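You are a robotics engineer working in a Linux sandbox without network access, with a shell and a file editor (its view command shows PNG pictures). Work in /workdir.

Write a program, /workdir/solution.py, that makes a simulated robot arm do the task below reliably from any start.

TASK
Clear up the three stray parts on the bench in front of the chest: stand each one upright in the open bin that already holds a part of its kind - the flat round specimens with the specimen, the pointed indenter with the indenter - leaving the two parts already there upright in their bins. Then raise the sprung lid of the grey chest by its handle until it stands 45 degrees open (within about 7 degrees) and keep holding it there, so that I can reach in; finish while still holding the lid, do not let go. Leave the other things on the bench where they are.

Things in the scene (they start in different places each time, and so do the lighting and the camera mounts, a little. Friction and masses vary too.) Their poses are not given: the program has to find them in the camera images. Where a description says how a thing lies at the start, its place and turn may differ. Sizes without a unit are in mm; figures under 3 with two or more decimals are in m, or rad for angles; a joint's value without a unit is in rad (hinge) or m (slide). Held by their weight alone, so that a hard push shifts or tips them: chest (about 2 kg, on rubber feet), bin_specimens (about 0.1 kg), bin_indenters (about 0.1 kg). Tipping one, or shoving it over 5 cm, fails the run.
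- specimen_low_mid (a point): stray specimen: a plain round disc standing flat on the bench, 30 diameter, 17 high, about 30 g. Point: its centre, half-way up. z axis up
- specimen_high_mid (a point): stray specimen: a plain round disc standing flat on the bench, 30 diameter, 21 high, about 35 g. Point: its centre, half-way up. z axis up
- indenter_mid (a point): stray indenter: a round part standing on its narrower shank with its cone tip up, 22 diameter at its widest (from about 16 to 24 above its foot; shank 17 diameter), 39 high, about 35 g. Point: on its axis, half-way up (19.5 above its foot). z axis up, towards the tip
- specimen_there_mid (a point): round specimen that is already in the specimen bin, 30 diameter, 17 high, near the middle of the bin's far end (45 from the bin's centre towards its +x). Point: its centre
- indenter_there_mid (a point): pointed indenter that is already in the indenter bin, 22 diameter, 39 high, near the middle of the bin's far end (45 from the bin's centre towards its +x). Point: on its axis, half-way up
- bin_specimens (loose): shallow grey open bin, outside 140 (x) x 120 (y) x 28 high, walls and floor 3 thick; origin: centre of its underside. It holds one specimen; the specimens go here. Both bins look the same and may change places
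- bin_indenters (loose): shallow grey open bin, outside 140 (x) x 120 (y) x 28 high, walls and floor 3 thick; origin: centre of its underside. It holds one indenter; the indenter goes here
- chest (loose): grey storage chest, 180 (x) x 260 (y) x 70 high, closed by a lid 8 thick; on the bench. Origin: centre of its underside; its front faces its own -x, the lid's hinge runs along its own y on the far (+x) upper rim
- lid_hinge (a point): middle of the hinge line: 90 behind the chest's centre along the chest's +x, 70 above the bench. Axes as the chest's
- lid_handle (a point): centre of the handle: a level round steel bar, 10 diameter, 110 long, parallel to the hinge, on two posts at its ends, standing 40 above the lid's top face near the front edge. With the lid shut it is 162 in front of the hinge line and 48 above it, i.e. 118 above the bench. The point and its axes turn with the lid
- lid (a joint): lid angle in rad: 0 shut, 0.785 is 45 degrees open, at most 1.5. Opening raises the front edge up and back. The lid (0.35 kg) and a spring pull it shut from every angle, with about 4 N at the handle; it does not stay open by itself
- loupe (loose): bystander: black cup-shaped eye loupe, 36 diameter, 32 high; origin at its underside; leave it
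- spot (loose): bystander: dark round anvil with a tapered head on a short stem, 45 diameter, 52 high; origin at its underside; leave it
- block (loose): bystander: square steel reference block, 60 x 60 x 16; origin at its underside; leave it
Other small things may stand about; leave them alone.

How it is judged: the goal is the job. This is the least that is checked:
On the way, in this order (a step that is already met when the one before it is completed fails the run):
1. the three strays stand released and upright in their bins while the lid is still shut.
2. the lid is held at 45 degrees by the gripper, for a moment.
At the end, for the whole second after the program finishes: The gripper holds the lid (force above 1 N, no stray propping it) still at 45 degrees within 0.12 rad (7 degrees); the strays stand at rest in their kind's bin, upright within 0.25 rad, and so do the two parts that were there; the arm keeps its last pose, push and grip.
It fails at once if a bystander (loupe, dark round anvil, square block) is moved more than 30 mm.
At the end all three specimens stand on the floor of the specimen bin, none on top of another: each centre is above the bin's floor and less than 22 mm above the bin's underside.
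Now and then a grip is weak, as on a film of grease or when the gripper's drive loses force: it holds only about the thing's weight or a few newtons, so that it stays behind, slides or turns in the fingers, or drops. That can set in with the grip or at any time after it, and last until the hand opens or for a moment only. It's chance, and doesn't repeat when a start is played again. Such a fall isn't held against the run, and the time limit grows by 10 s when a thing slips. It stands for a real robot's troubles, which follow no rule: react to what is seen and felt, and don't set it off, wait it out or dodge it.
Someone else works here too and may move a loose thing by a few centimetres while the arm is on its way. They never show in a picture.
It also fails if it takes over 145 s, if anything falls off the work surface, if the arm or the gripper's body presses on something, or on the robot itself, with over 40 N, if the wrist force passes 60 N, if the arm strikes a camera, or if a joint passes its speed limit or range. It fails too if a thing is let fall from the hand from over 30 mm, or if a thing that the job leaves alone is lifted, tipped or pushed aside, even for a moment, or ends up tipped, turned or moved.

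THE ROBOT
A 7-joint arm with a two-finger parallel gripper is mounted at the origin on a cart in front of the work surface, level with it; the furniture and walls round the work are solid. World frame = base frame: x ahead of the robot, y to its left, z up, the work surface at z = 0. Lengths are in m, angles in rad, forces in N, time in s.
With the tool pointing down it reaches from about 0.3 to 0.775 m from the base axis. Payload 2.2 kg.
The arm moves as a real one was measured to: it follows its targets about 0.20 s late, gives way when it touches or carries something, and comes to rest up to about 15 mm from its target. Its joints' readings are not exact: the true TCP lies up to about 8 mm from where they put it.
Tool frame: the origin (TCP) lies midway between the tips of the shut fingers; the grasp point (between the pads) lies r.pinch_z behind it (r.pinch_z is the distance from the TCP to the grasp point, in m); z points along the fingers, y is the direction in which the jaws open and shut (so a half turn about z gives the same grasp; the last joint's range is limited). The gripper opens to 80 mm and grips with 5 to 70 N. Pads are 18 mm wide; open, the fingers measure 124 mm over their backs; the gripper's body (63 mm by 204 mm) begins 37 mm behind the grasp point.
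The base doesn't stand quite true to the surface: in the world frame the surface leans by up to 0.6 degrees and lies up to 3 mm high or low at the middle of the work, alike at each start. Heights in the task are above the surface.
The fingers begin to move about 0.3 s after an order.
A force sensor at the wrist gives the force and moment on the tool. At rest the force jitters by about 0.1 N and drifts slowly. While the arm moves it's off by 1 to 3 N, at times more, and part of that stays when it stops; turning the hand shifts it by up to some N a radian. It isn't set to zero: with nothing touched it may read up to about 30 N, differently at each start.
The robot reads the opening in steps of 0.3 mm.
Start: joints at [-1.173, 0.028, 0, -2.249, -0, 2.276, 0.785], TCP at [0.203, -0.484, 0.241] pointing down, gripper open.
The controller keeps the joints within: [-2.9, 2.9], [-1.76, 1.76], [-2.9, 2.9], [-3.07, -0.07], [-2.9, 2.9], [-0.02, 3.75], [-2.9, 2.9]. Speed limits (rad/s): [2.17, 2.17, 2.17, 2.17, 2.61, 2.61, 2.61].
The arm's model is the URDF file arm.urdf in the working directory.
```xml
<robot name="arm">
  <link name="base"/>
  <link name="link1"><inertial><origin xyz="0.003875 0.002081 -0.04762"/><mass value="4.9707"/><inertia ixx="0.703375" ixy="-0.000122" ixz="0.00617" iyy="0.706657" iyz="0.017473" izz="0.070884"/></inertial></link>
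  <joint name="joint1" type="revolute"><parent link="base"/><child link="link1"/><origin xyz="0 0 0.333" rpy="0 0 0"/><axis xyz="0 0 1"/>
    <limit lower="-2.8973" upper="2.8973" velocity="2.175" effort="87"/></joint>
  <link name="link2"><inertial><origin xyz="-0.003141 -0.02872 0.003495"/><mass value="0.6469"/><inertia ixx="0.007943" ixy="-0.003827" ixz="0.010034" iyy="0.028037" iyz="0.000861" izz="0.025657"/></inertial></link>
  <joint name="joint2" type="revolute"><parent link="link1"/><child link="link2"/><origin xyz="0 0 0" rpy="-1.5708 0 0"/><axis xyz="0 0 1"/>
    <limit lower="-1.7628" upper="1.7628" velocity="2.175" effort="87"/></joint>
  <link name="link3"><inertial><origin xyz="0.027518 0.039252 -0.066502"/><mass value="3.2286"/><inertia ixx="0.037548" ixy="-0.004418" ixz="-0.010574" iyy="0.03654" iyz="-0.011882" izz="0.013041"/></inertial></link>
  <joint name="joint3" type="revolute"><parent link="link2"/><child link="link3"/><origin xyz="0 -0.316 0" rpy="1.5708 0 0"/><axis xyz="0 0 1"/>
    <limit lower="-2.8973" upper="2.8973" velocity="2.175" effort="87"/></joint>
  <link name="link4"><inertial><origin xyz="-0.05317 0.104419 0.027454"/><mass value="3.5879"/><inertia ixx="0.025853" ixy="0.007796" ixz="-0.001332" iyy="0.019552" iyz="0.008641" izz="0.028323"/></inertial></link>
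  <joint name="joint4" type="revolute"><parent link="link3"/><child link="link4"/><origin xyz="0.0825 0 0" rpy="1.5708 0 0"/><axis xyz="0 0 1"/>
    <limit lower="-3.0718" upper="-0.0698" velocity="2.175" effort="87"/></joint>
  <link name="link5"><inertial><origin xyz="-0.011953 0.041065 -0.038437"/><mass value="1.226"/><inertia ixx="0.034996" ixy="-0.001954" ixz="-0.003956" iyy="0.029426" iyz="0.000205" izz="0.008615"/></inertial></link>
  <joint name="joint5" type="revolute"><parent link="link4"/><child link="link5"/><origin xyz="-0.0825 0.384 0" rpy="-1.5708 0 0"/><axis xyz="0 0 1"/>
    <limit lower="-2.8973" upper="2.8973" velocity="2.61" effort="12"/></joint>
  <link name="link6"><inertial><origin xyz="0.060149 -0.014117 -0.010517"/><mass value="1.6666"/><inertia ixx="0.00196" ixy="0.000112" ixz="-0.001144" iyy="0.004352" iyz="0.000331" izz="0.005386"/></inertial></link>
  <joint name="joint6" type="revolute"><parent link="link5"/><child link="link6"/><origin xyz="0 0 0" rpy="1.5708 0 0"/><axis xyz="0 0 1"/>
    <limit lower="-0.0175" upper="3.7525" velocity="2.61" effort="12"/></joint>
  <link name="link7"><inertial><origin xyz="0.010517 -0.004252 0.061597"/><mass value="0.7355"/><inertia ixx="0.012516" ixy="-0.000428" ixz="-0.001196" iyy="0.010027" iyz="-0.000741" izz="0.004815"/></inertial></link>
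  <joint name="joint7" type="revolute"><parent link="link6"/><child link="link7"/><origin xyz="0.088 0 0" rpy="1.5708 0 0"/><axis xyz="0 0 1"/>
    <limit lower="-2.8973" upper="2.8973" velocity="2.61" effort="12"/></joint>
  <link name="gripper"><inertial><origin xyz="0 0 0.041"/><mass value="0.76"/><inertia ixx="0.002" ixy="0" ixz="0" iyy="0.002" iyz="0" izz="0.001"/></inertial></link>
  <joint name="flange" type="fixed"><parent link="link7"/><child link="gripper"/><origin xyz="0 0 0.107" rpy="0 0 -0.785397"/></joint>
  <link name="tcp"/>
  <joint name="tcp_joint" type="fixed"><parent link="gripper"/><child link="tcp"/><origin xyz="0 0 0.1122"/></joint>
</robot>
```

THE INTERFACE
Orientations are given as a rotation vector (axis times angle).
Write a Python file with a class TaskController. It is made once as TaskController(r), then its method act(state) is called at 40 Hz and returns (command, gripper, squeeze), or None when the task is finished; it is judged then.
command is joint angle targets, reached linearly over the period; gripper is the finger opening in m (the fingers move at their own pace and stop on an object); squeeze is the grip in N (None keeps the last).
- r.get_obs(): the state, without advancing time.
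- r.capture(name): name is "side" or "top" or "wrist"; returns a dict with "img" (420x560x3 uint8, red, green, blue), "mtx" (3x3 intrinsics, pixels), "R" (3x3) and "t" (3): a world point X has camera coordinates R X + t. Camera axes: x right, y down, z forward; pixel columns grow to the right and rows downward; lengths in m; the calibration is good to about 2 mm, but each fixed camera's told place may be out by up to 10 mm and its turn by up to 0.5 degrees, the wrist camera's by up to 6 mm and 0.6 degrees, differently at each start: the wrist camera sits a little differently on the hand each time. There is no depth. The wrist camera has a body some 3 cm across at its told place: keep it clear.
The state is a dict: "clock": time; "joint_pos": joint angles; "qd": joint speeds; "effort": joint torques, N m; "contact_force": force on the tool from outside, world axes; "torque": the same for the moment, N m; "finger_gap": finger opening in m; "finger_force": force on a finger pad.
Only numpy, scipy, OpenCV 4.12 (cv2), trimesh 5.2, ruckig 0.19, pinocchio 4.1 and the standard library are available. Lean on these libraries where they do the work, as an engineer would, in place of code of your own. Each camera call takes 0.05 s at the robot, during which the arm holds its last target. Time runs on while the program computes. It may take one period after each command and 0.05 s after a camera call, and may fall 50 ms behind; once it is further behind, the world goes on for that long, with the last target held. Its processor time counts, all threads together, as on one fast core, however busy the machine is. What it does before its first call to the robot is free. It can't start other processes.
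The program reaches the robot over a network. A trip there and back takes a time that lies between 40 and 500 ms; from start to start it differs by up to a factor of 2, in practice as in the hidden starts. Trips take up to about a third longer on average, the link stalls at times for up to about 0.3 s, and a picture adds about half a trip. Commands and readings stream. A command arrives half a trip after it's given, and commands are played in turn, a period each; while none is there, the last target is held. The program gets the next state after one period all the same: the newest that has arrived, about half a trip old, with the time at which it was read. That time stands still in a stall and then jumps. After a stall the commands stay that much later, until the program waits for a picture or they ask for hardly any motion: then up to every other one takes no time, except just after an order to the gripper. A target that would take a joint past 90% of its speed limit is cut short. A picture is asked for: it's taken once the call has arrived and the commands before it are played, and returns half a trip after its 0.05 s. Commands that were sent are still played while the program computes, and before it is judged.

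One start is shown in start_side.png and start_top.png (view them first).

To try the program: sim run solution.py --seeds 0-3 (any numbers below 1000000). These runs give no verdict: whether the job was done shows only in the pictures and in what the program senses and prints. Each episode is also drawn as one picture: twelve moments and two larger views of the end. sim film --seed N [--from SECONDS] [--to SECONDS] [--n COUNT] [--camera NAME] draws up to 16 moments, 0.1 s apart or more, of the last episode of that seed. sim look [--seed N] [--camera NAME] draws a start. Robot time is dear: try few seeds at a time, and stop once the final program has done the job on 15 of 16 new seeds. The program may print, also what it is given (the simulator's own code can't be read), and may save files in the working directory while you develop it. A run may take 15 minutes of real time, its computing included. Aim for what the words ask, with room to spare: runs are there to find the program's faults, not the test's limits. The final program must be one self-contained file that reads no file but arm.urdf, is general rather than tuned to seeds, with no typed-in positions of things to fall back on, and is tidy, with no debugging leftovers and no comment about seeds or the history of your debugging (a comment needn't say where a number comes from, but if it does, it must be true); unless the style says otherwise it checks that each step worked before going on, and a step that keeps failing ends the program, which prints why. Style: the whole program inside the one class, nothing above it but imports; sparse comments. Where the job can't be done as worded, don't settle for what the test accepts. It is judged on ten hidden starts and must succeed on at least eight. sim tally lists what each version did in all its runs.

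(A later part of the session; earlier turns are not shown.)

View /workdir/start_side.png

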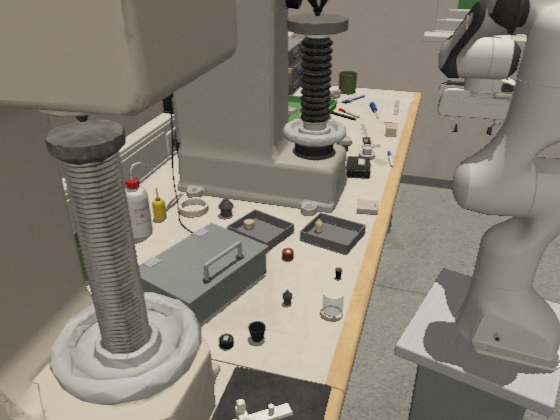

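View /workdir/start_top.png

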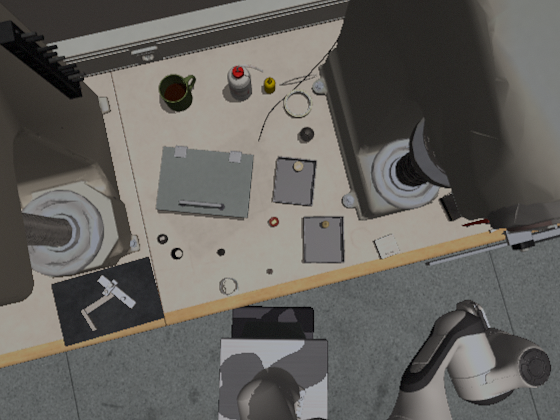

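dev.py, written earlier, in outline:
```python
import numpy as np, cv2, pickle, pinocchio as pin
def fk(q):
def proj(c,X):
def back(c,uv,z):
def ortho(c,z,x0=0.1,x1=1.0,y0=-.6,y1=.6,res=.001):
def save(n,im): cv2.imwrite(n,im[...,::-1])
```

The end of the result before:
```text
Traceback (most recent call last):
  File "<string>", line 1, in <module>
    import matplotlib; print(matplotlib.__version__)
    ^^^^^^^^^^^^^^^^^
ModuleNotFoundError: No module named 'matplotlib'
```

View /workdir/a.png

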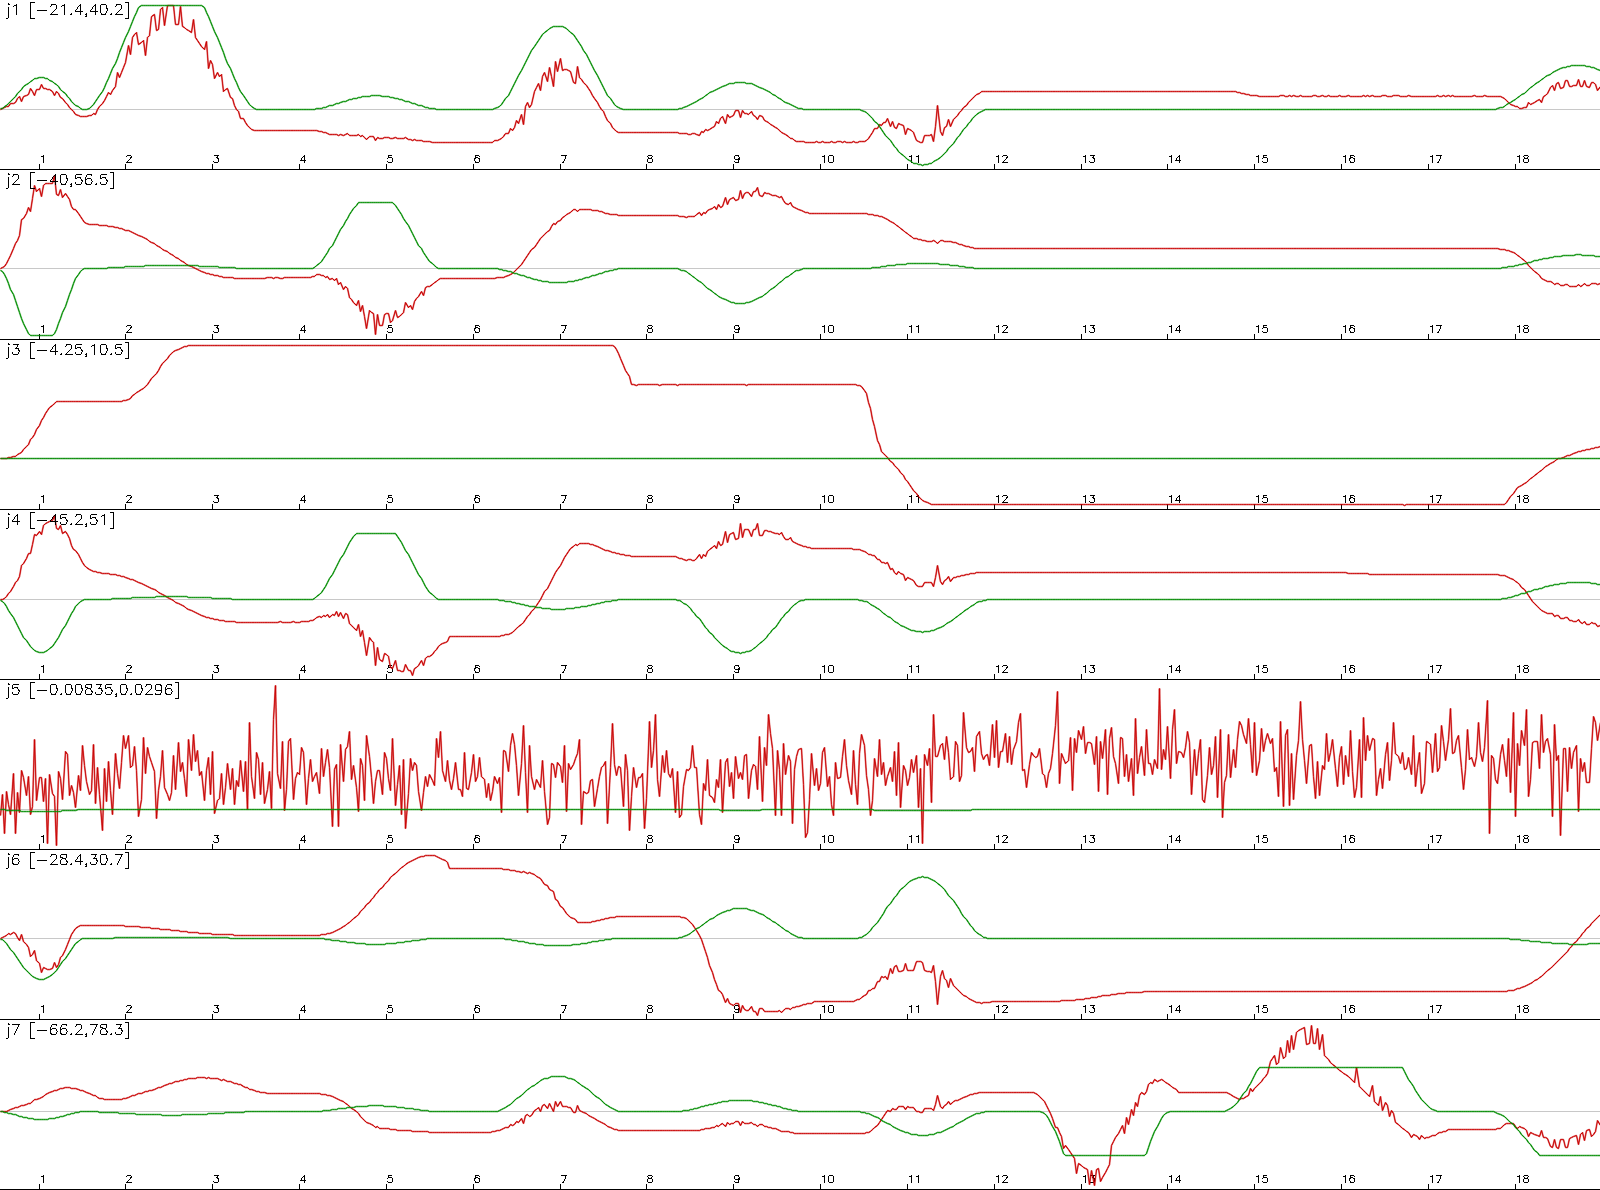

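```bash
cd /workdir; cat > idn.py <<'E'
from dev import *
from scipy.optimize import least_squares
P,L=pickle.load(open('data/p1_2.pkl','rb'))
def jac(q): return pin.computeFrameJacobian(M,D,q,F,pin.LOCAL_WORLD_ALIGNED).copy()
for c in P[2:11]:
    o=c['obs'];q=o['joint_pos'];e=c['q']-q
    K=jac(q).T@np.diag([750,750,750,15,15,15])@jac(q)+np.diag([40,30,50,25,35,25,10])
    print((o['effort']-pin.computeGeneralizedGravity(M,D,q)).round(2),(K@e).round(2))
Q=np.array([s['joint_pos'] for s,q,g in L]);t=np.arange(len(L))/40
T=np.array([s['effort']-pin.computeGeneralizedGravity(M,D,s['joint_pos']) for s,q,g in L]);V=np.array([s['qd'] for s,q,g in L])
plot([(f'j{j+1}',[(t,T[:,j]),(t,np.clip(V[:,j]*20,-1,1))]) for j in range(7)],'a.png')
E
python3 idn.py
```

View /workdir/a.png

```text
[ 0.2  -0.2   0.24  0.12  0.04 -0.    0.03] [ 0. -0.  0.  0. -0.  0. -0.]
[ 0.43 -0.11 -0.51  1.46 -0.13  0.22 -0.32] [ 0.39 -1.19 -0.49  2.85 -0.13  1.03 -0.38]
[ 0.83 -0.38 -0.19  1.46  0.16 -0.59  0.32] [ 0.95 -1.74 -0.08  2.31  0.25 -0.23  0.42]
[ 0.55 -2.47 -0.17 -0.34  0.17 -0.47  0.34] [ 0.76 -3.55  0.05 -0.79  0.24 -1.33  0.39]
[ 0.76 -2.19 -0.1  -0.33  0.14  0.78  0.41] [ 1.33 -2.91  0.47 -0.12  0.39  0.53  0.41]
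[-0.26 -0.4   0.22 -0.51 -0.22  0.66 -0.42] [-0.48 -0.83  0.03 -0.21 -0.23  0.77 -0.39]
[-0.25 -0.42  0.12 -0.58 -0.22  0.58 -0.48] [-0.49 -0.6   0.02 -0.62 -0.23  0.48 -0.39]
[-0.54 -0.54 -0.1  -0.33  0.18  0.66  0.37] [-0.61 -0.88 -0.19 -0.15  0.18  0.66  0.42]
[ 0.82 -0.07  0.6   1.35 -0.19 -0.4  -0.49] [ 1.27 -1.15  1.    2.41 -0.11  0.18 -0.38]
```

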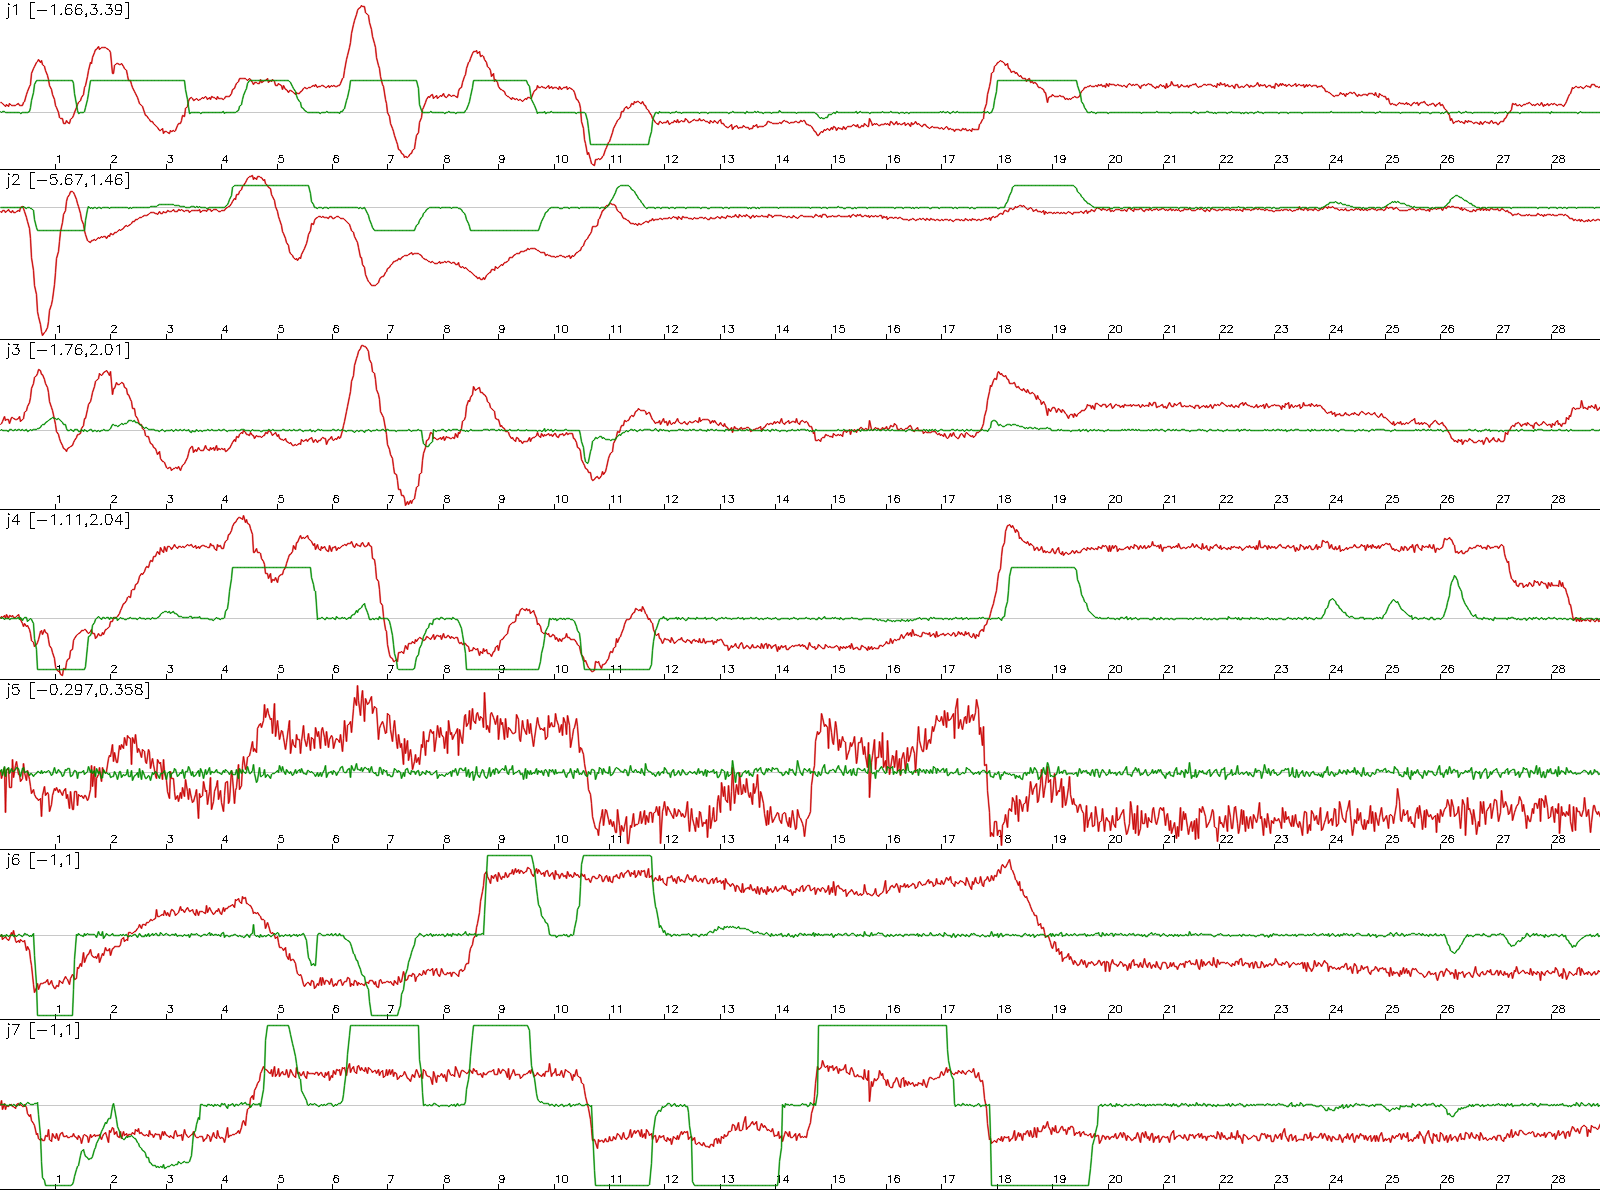

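```bash
cd /workdir; cat > idn.py <<'E'
from dev import *
def jac(q): return pin.computeFrameJacobian(M,D,q,F,pin.LOCAL_WORLD_ALIGNED).copy()
for k in (1,2,3):
  P,L=pickle.load(open(f'data/p1_{k}.pkl','rb'))
  for off in (0,.1122):
    A=[];b=[]
    for c in P[2:12]:
        o=c['obs'];q=o['joint_pos'];e=c['q']-q;J=jac(q);p,R=fk(q)
        J[:3]+=np.cross(J[3:].T,-off*R[:,2]).T
        A.append(np.c_[J[:3].T@J[:3]@e,J[3:].T@J[3:]@e,np.diag(e),np.eye(7)]);b.append(o['effort']-pin.computeGeneralizedGravity(M,D,q))
    A=np.vstack(A);b=np.hstack(b);x=np.linalg.lstsq(A,b,rcond=None)[0];print(off,x.round(2),(A@x-b).std())
P,L=pickle.load(open('data/p1_2.pkl','rb'))
for c in P[2:11]:
    o=c['obs'];q=o['joint_pos'];e=c['q']-q
    K=jac(q).T@np.diag([400,400,400,15,15,15])@jac(q)+np.diag([40,30,50,25,35,25,10])
    print((o['effort']-pin.computeGeneralizedGravity(M,D,q)).round(2),(K@e).round(2))
E
python3 idn.py
```

```text
0 [ 306.92    9.28   43.56   44.29   44.59   27.01 2890.24   28.58   16.1     0.05    0.17    0.04    0.07    0.01   -0.03   -0.  ] 0.1054540581779254
0.1122 [ 343.03   13.29   42.65   31.55   43.58   27.66 3544.95   26.07   12.47    0.03    0.16    0.02    0.06    0.04   -0.05    0.  ] 0.06694938779815497
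0 [ 311.65    8.59   42.08   45.05   47.63   26.33 3726.2    28.79   15.38    0.07    0.17    0.06    0.07    0.     -0.03   -0.04] 0.1140738869285976
0.1122 [ 350.75   12.66   41.13   32.02   46.45   26.84 4136.95   26.31   11.64    0.04    0.16    0.04    0.07    0.03   -0.04   -0.04] 0.07546168606902164
0 [ 302.75    9.27   44.01   43.4    44.76   27.9  4376.53   28.22   15.32    0.07    0.12    0.04    0.09    0.03   -0.     -0.03] 0.11242597438922297
0.1122 [340.61  13.26  43.13  30.75  43.51  28.45 511.84  25.72  11.65   0.04   0.12   0.02   0.09   0.01  -0.02  -0.02] 0.07660888450529019
[ 0.2  -0.2   0.24  0.12  0.04 -0.    0.03] [ 0. -0.  0.  0. -0.  0. -0.]
[ 0.43 -0.11 -0.51  1.46 -0.13  0.22 -0.32] [ 0.46 -0.6  -0.42  1.72 -0.1   0.58 -0.38]
[ 0.83 -0.38 -0.19  1.46  0.16 -0.59  0.32] [ 0.64 -0.78 -0.4   1.42  0.18 -0.49  0.42]
[ 0.55 -2.47 -0.17 -0.34  0.17 -0.47  0.34] [ 0.47 -2.33 -0.23 -0.74  0.17 -0.82  0.39]
[ 0.76 -2.19 -0.1  -0.33  0.14  0.78  0.41] [ 0.84 -2.2  -0.01 -0.24  0.27  0.74  0.41]
[-0.26 -0.4   0.22 -0.51 -0.22  0.66 -0.42] [-0.29 -0.74  0.21 -0.17 -0.21  0.81 -0.39]
[-0.25 -0.42  0.12 -0.58 -0.22  0.58 -0.48] [-0.29 -0.59  0.21 -0.42 -0.21  0.6  -0.39]
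[-0.54 -0.54 -0.1  -0.33  0.18  0.66  0.37] [-0.54 -0.76 -0.12 -0.14  0.19  0.7   0.42]
[ 0.82 -0.07  0.6   1.35 -0.19 -0.4  -0.49] [ 0.9  -0.49  0.63  1.45 -0.16 -0.18 -0.38]
```

```bash
cd /workdir; python3 -c "
from dev import *
rows=[]
for k in (1,2,3):
  P,L=pickle.load(open(f'data/p1_{k}.pkl','rb'))
  W=[c for c in P if c['name']=='wrist']
  for i in (8,9):
    c=W[i];im=(255*(c['img']/255.)**.55).astype(np.uint8)
    im=cv2.resize(im,None,fx=3,fy=3,interpolation=cv2.INTER_CUBIC)
    p,R=fk(c['obs']['joint_pos']);g=c['obs']['finger_gap']/2
    for s in (-1,1):
      for x in (-.009,.009):
        for z in (0,-.018):
          u=proj(c,p+R@[x,s*g,z]); cv2.circle(im,tuple((u*3+1).astype(int).tolist()),3,(0,255,0),-1)
    rows.append(im[900:,150:])
save('a.png',np.vstack(rows))
"
```

View /workdir/a.png

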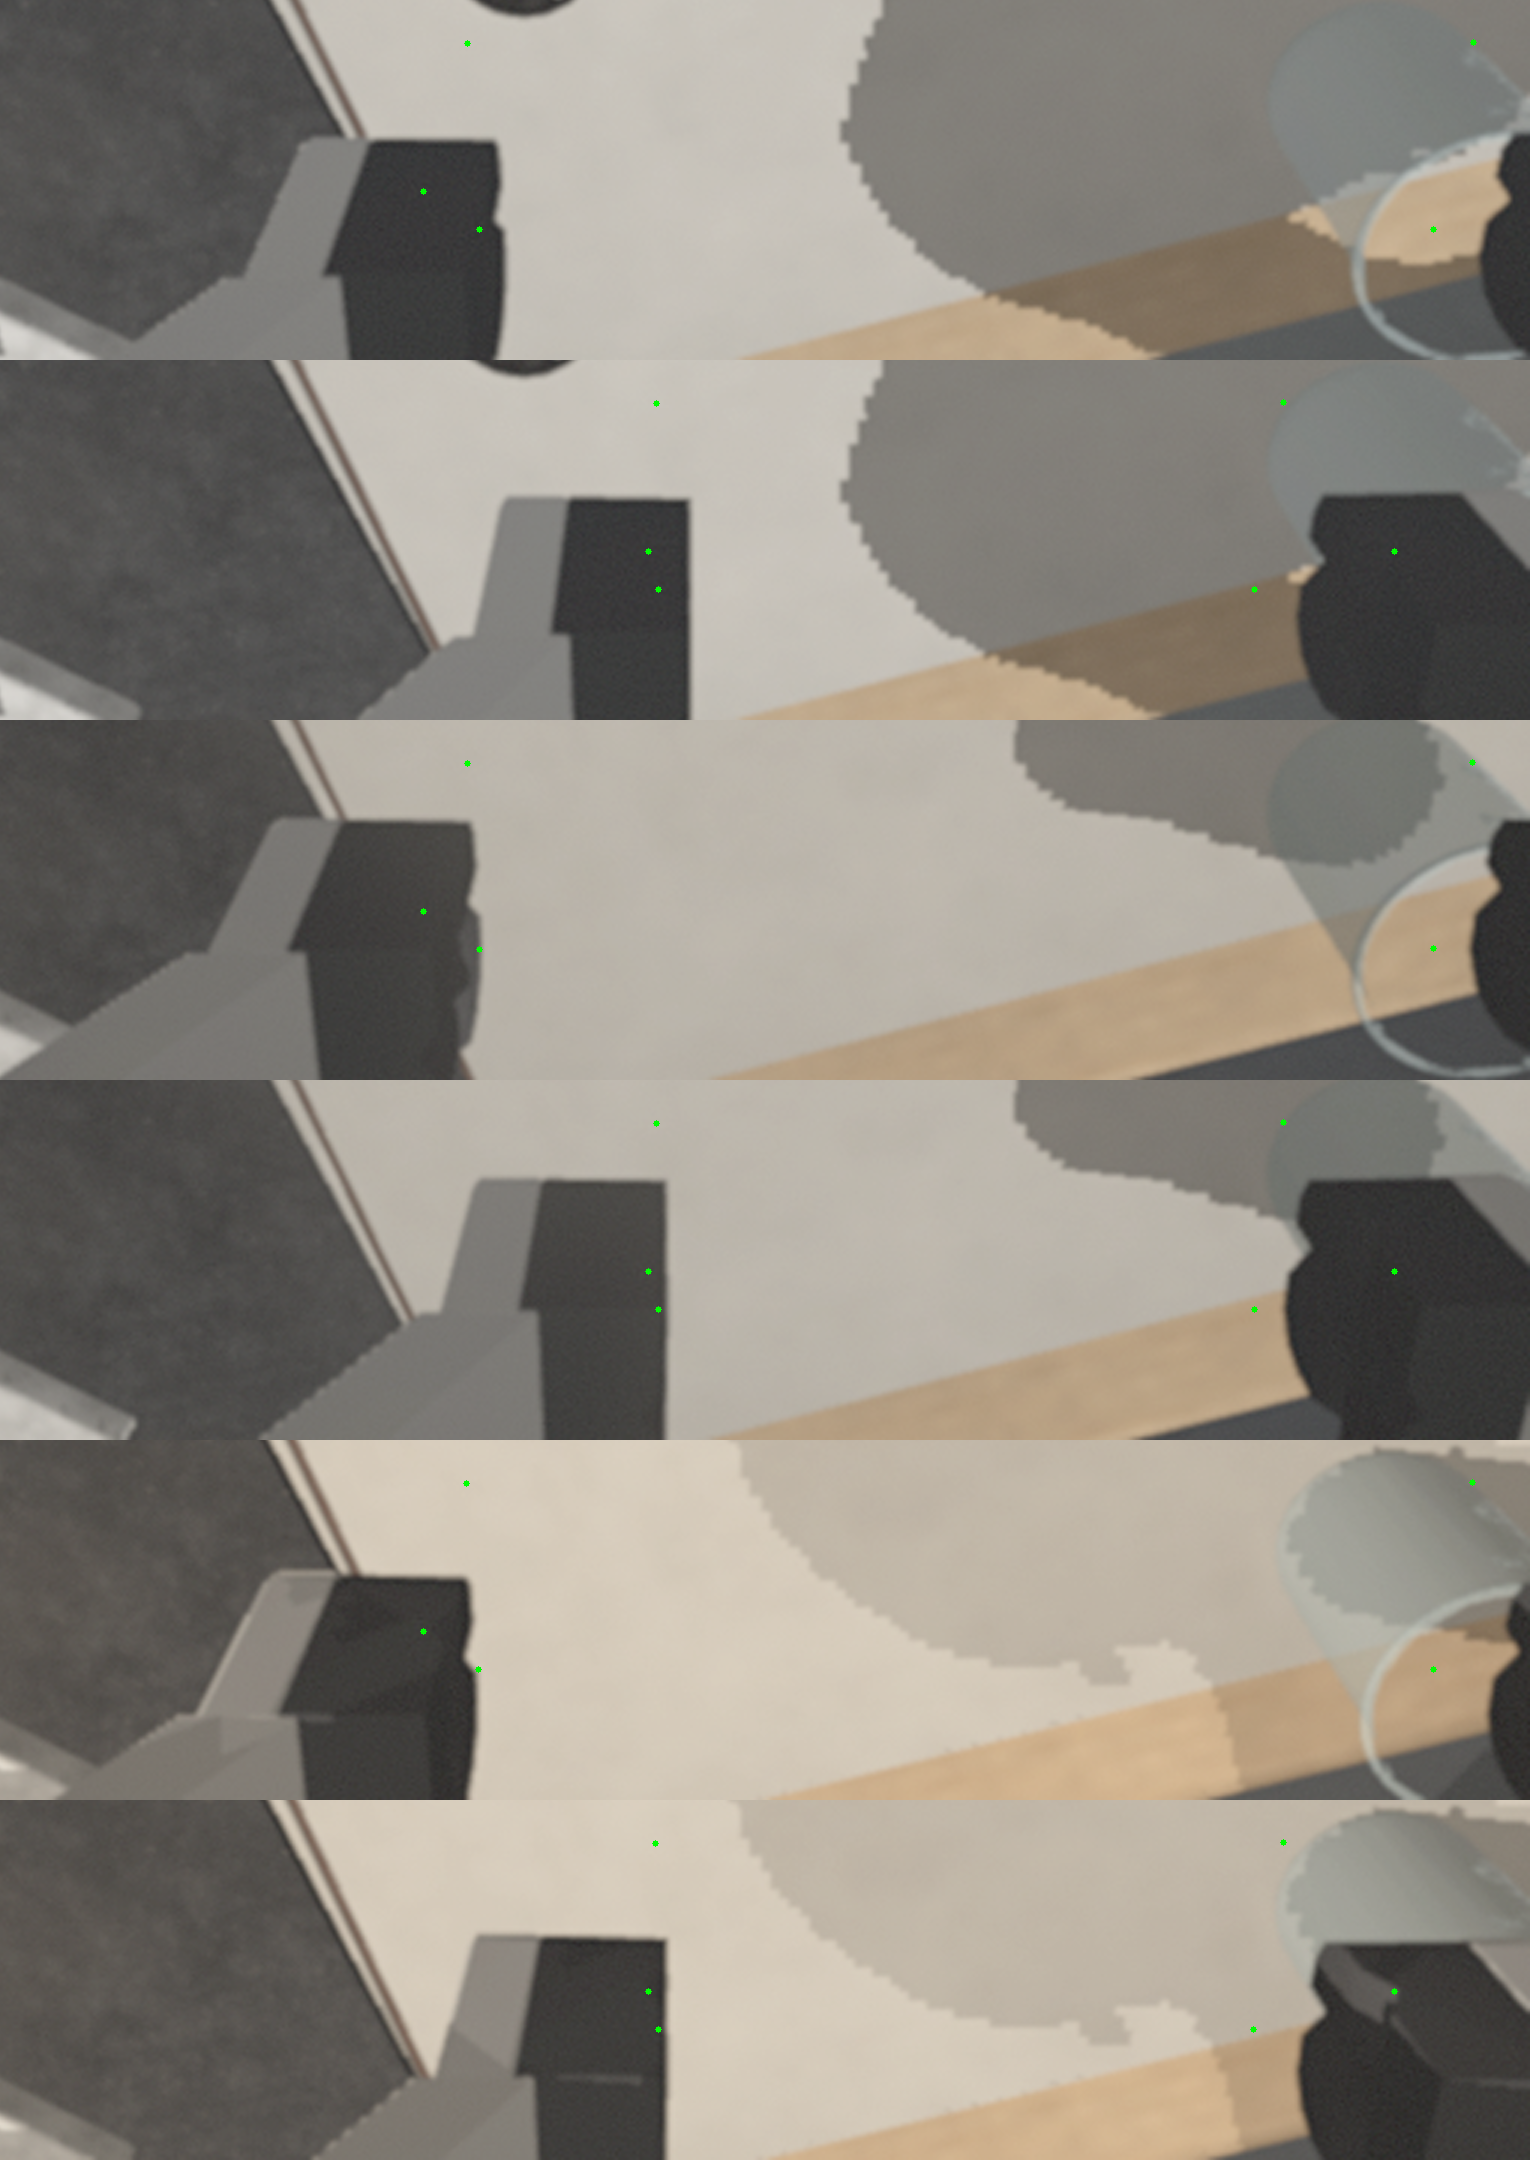

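```bash
cd /workdir; python3 -c "
from dev import *
P,L=pickle.load(open('data/p1_1.pkl','rb'))
save('a.png',cv2.resize((255*(P[0]['img']/255.)**.7).astype(np.uint8),None,fx=3,fy=3,interpolation=cv2.INTER_CUBIC))
save('b.png',np.hstack([cv2.resize(c['img'],None,fx=1.7,fy=1.7,interpolation=cv2.INTER_CUBIC) for c in P[-2:]]))
"
```

View /workdir/a.png

View /workdir/b.png

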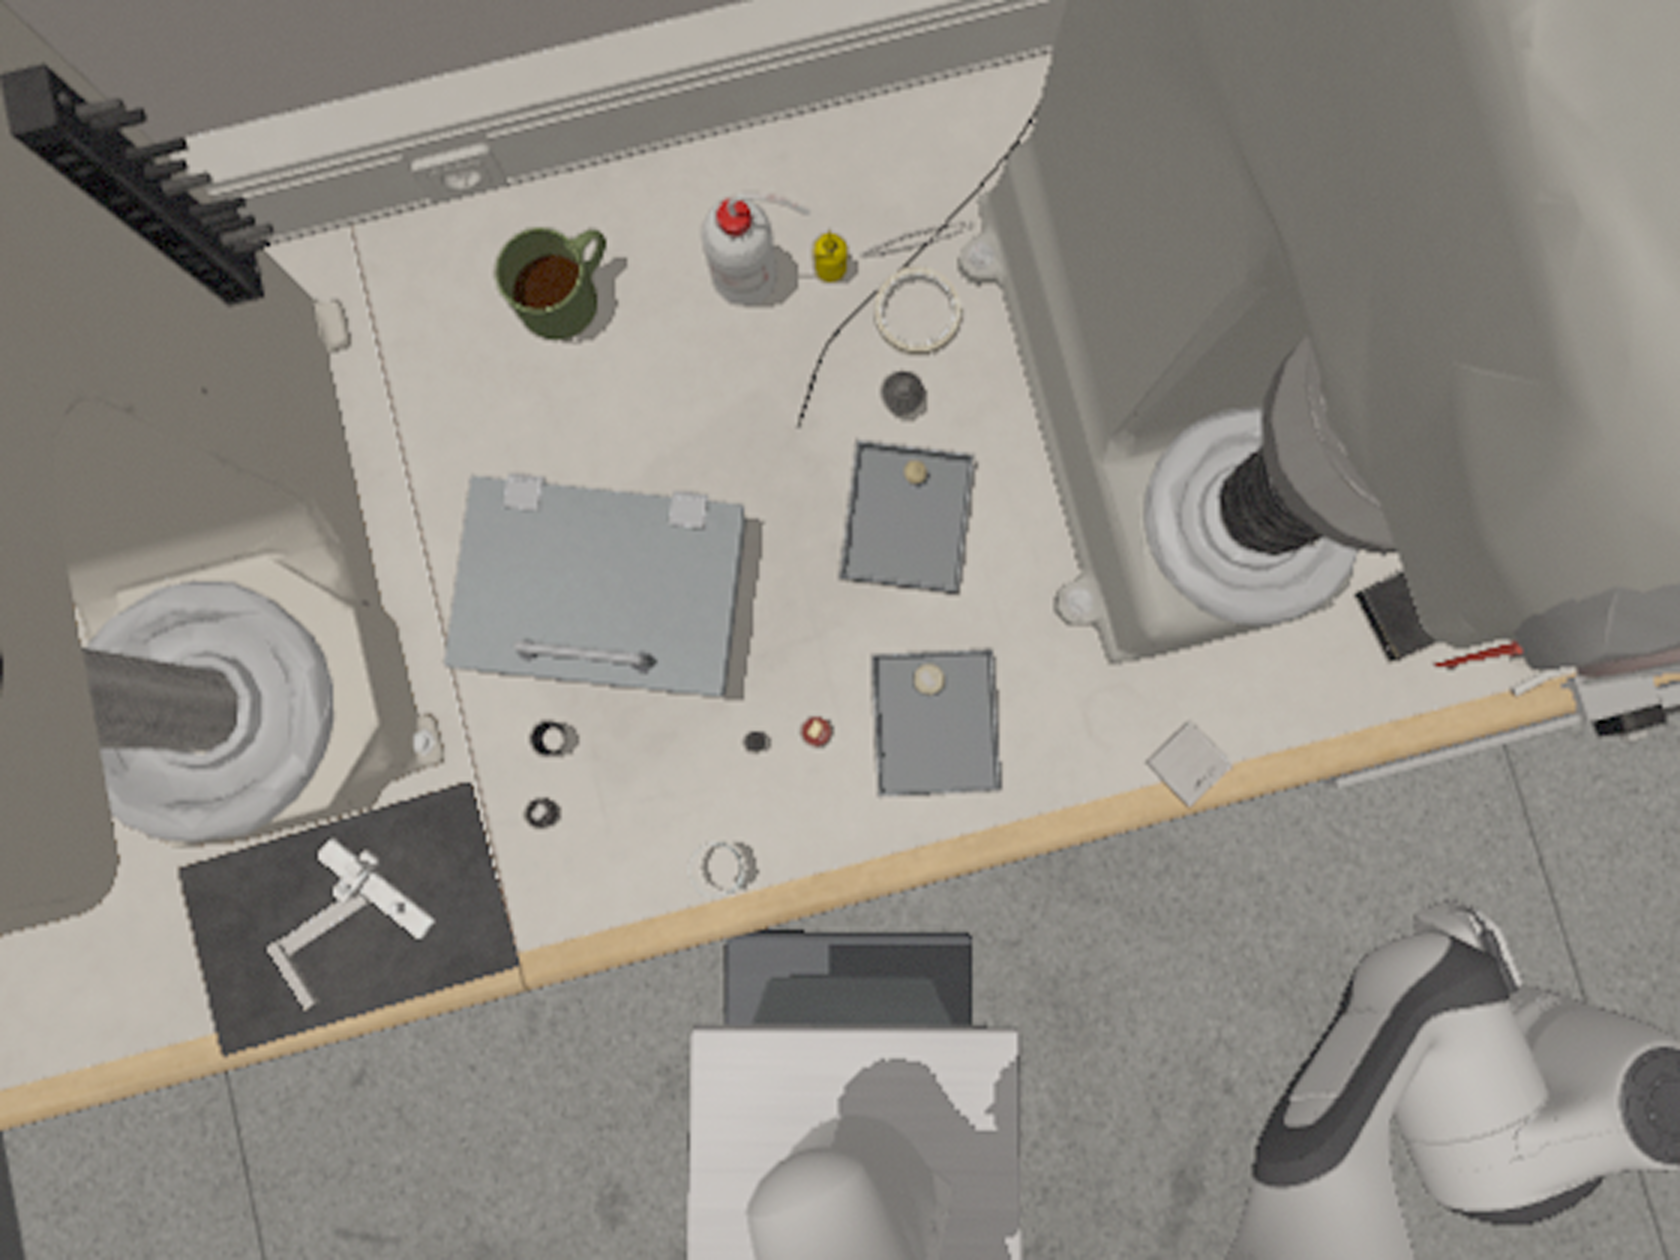

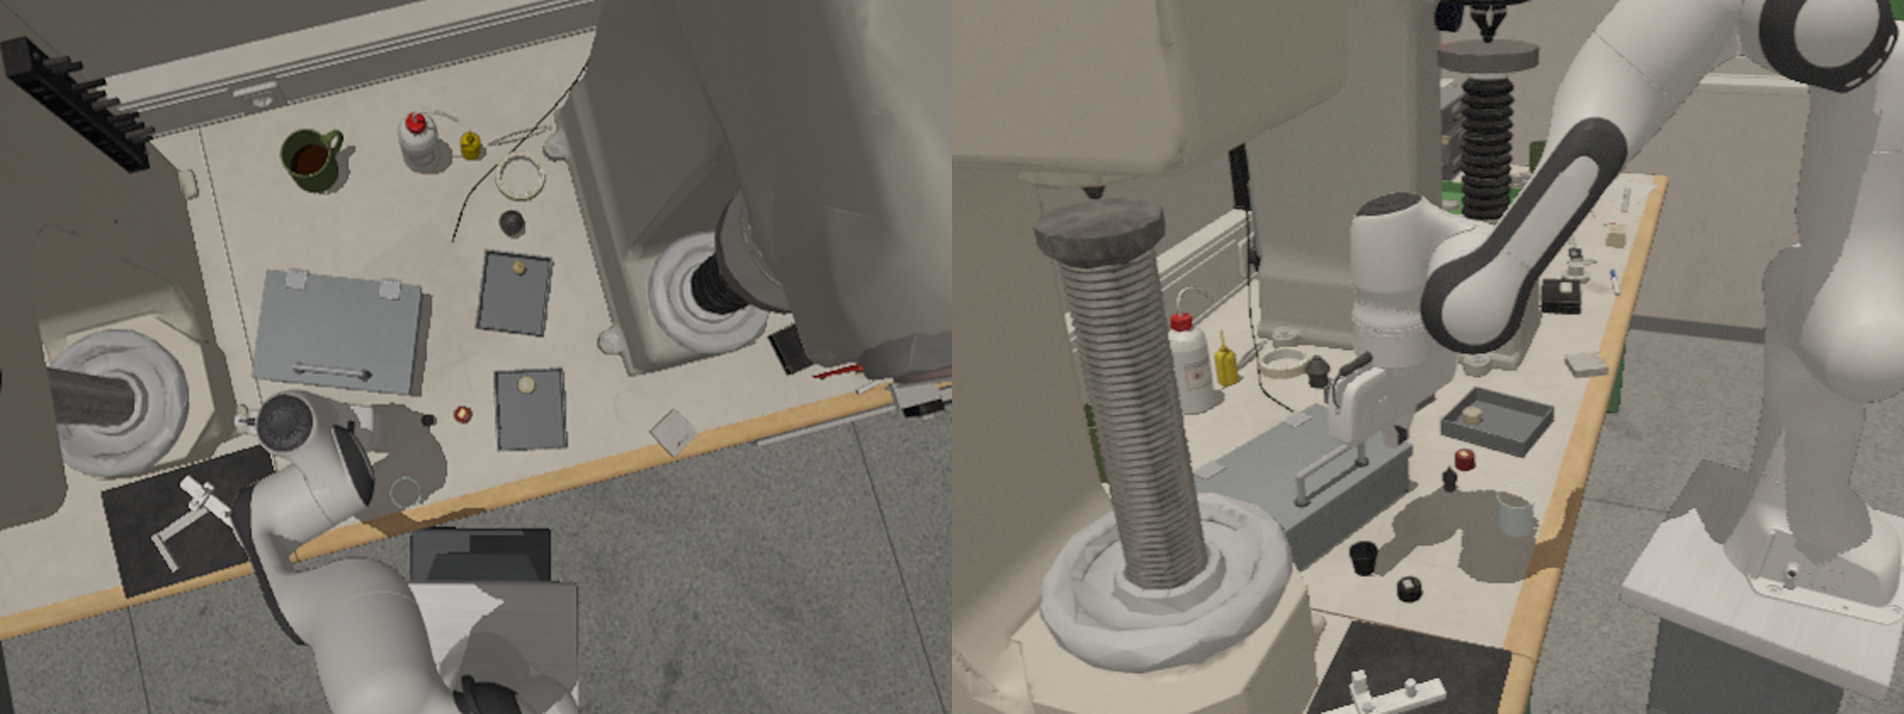

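```bash
cd /workdir; cat > ba.py <<'E'
from dev import *
from scipy.optimize import least_squares
from scipy.spatial.transform import Rotation as Rot
P,L=pickle.load(open('data/p1_1.pkl','rb'))
def tri(obs):
    r=least_squares(lambda X:np.hstack([proj(c,X)-u for c,u in obs]),[.5,0,.1]);return r.x,r.fun.round(1)
T,S=P[0],P[1]
print('Lwheel',tri([(T,(200/3,710/3)),(S,(127,340))]))
print('Rwheel',tri([(T,(1255/3,515/3)),(S,(314,137))]))
print('Rbase top corner',tri([(T,(1150/3,635/3)),(S,(330,172))]))
print('Lhead corner',tri([(T,(110/3,890/3)),(S,(130,98))]))
for n,u in dict(Rf=(1115,660),Rb=(980,200),Rf2=(1350,600),Rnut=(1058,603),Lf=(441,760),Lf2=(385,785),Lm=(400,650),Lb=(330,350)).items(): print(n,back(T,np.array(u)/3,0))
for z in (.5,.6,.7,.9):print('Rhead',z,back(T,(1430/3,635/3),z),back(T,(1435/3,665/3),z))
W=[c for c in P if c['name']=='wrist']
print('beaker',tri([(W[1],(106,286)),(W[4],(457,293)),(W[6],(98,198))]))
# label blobs as tie points
for k in (1,2,3):
  P,L=pickle.load(open(f'data/p1_{k}.pkl','rb'));W=[c for c in P if c['name']=='wrist'][1:9]
  tr=[]
  for i,c in enumerate(W):
    im=c['img'].astype('f');g=im.max(2)
    mser=cv2.MSER_create(min_area=60,max_area=900,delta=8);mser.setPass2Only(True)
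    regs,_=mser.detectRegions(c['img'][...,1].copy());pts=[]
    for r in regs:
        (cx,cy),(w,h),a=cv2.minAreaRect(r)
        if len(r)>.85*w*h and 1.2<max(w,h)/min(w,h)<1.9 and 15<cx<545 and 15<cy<330:
            m=r.mean(0)
            if all(np.linalg.norm(m-p)>5 for p in pts):pts.append(m)
    for p in pts:
        X=back(c,p,.019)
        for t in tr:
            if np.linalg.norm(t[0]-X)<.018:t[1].append((i,p));break
        else: tr.append((X,[(i,p)]))
  tr=[t for t in tr if len(t[1])>=2];print([(t[0].round(3),[i for i,p in t[1]]) for t in tr])
  def cam(c,x):
    p,R=fk(c['obs']['joint_pos']);C=-c['R'].T@c['t']+R@x[:3];Rc=Rot.from_rotvec(R@x[3:6]).as_matrix()@c['R'].T
    return dict(R=Rc.T,t=-Rc.T@C,mtx=c['mtx'])
  def res(x):
    return np.hstack([proj(cam(W[i],x),x[6+3*j:9+3*j])-p for j,t in enumerate(tr) for i,p in t[1]]+[x[:3]/.01,x[3:6]/.01])
  r=least_squares(res,np.hstack([np.zeros(6)]+[t[0] for t in tr]),loss='soft_l1');print(k,1000*r.x,r.fun.round(1))
E
python3 ba.py
```

```text
Lwheel (array([0.4518, 0.5764, 0.1666]), array([ 1.9,  2.5, -1.8, -0.4]))
Rwheel (array([ 0.6288, -0.3501,  0.1868]), array([ 0.2,  0.3, -0.4, -0. ]))
Rbase top corner (array([ 0.5279, -0.2685,  0.125 ]), array([ 0.2,  0.3, -0.4, -0. ]))
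Lhead corner (array([0.3895, 0.5088, 0.5422]), array([-24.4, -30. ,  26.4,   6.2]))
Rf [ 0.515  -0.2606  0.    ]
Rb [ 0.9969 -0.13    0.    ]
Rf2 [ 0.5759 -0.5003  0.    ]
Rnut [ 0.5727 -0.2042  0.    ]
Lf [0.4149 0.4146 0.    ]
Lf2 [0.3902 0.4695 0.    ]
Lm [0.5249 0.4593 0.    ]
Lb [0.835  0.5422 0.    ]
Rhead 0.5 [ 0.4945 -0.3651  0.5   ] [ 0.4749 -0.3675  0.5   ]
Rhead 0.6 [ 0.4853 -0.3222  0.6   ] [ 0.4679 -0.3243  0.6   ]
Rhead 0.7 [ 0.4762 -0.2793  0.7   ] [ 0.4609 -0.2811  0.7   ]
Rhead 0.9 [ 0.4578 -0.1934  0.9   ] [ 0.4469 -0.1947  0.9   ]
beaker (array([0.3072, 0.1214, 0.0524]), array([ -0.1, -10.4,  -1.6,   5.2,  -2.3,   1.8]))
[(array([0.437, 0.035, 0.019]), [0, 2, 4, 5, 6]), (array([0.359, 0.304, 0.019]), [3, 7])]
1 [  7.5785   4.098    1.1084   8.7178  -2.4421  50.5621 446.7117  35.5928  20.7083 376.333  306.389   38.6857] [-0.1  0.1 -0.7  0.2  0.4  0.1  0.2 -0.2 -0.1 -0.2  0.4  0.1 -0.3 -0.1  0.8  0.4  0.1  0.9 -0.2  5.1]
[(array([0.36 , 0.201, 0.019]), [0, 3, 4, 7]), (array([0.513, 0.048, 0.019]), [2, 5, 6])]
2 [  3.6782   8.0063   0.9498  16.6247  -6.0583  53.6825 375.2166 204.7995  24.7413 506.8952  56.1589  22.5635] [-0.9  0.   0.   1.4  0.7 -0.8 -0.1 -0.   0.2 -0.1 -0.1 -0.  -0.   0.1  0.4  0.8  0.1  1.7 -0.6  5.4]
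[(array([0.469, 0.208, 0.019]), [1, 2, 4]), (array([0.485, 0.216, 0.019]), [3, 7])]
3 [  1.6248  -0.5036   4.0158  23.3554  -5.5293  54.6763 483.4689 226.3264  25.3599 482.1349 223.9088   7.9786] [-0.7 -0.   0.1 -0.3  0.3  0.2  0.2  0.5 -0.1 -0.3  0.2 -0.1  0.4  2.3 -0.6  5.5]
```

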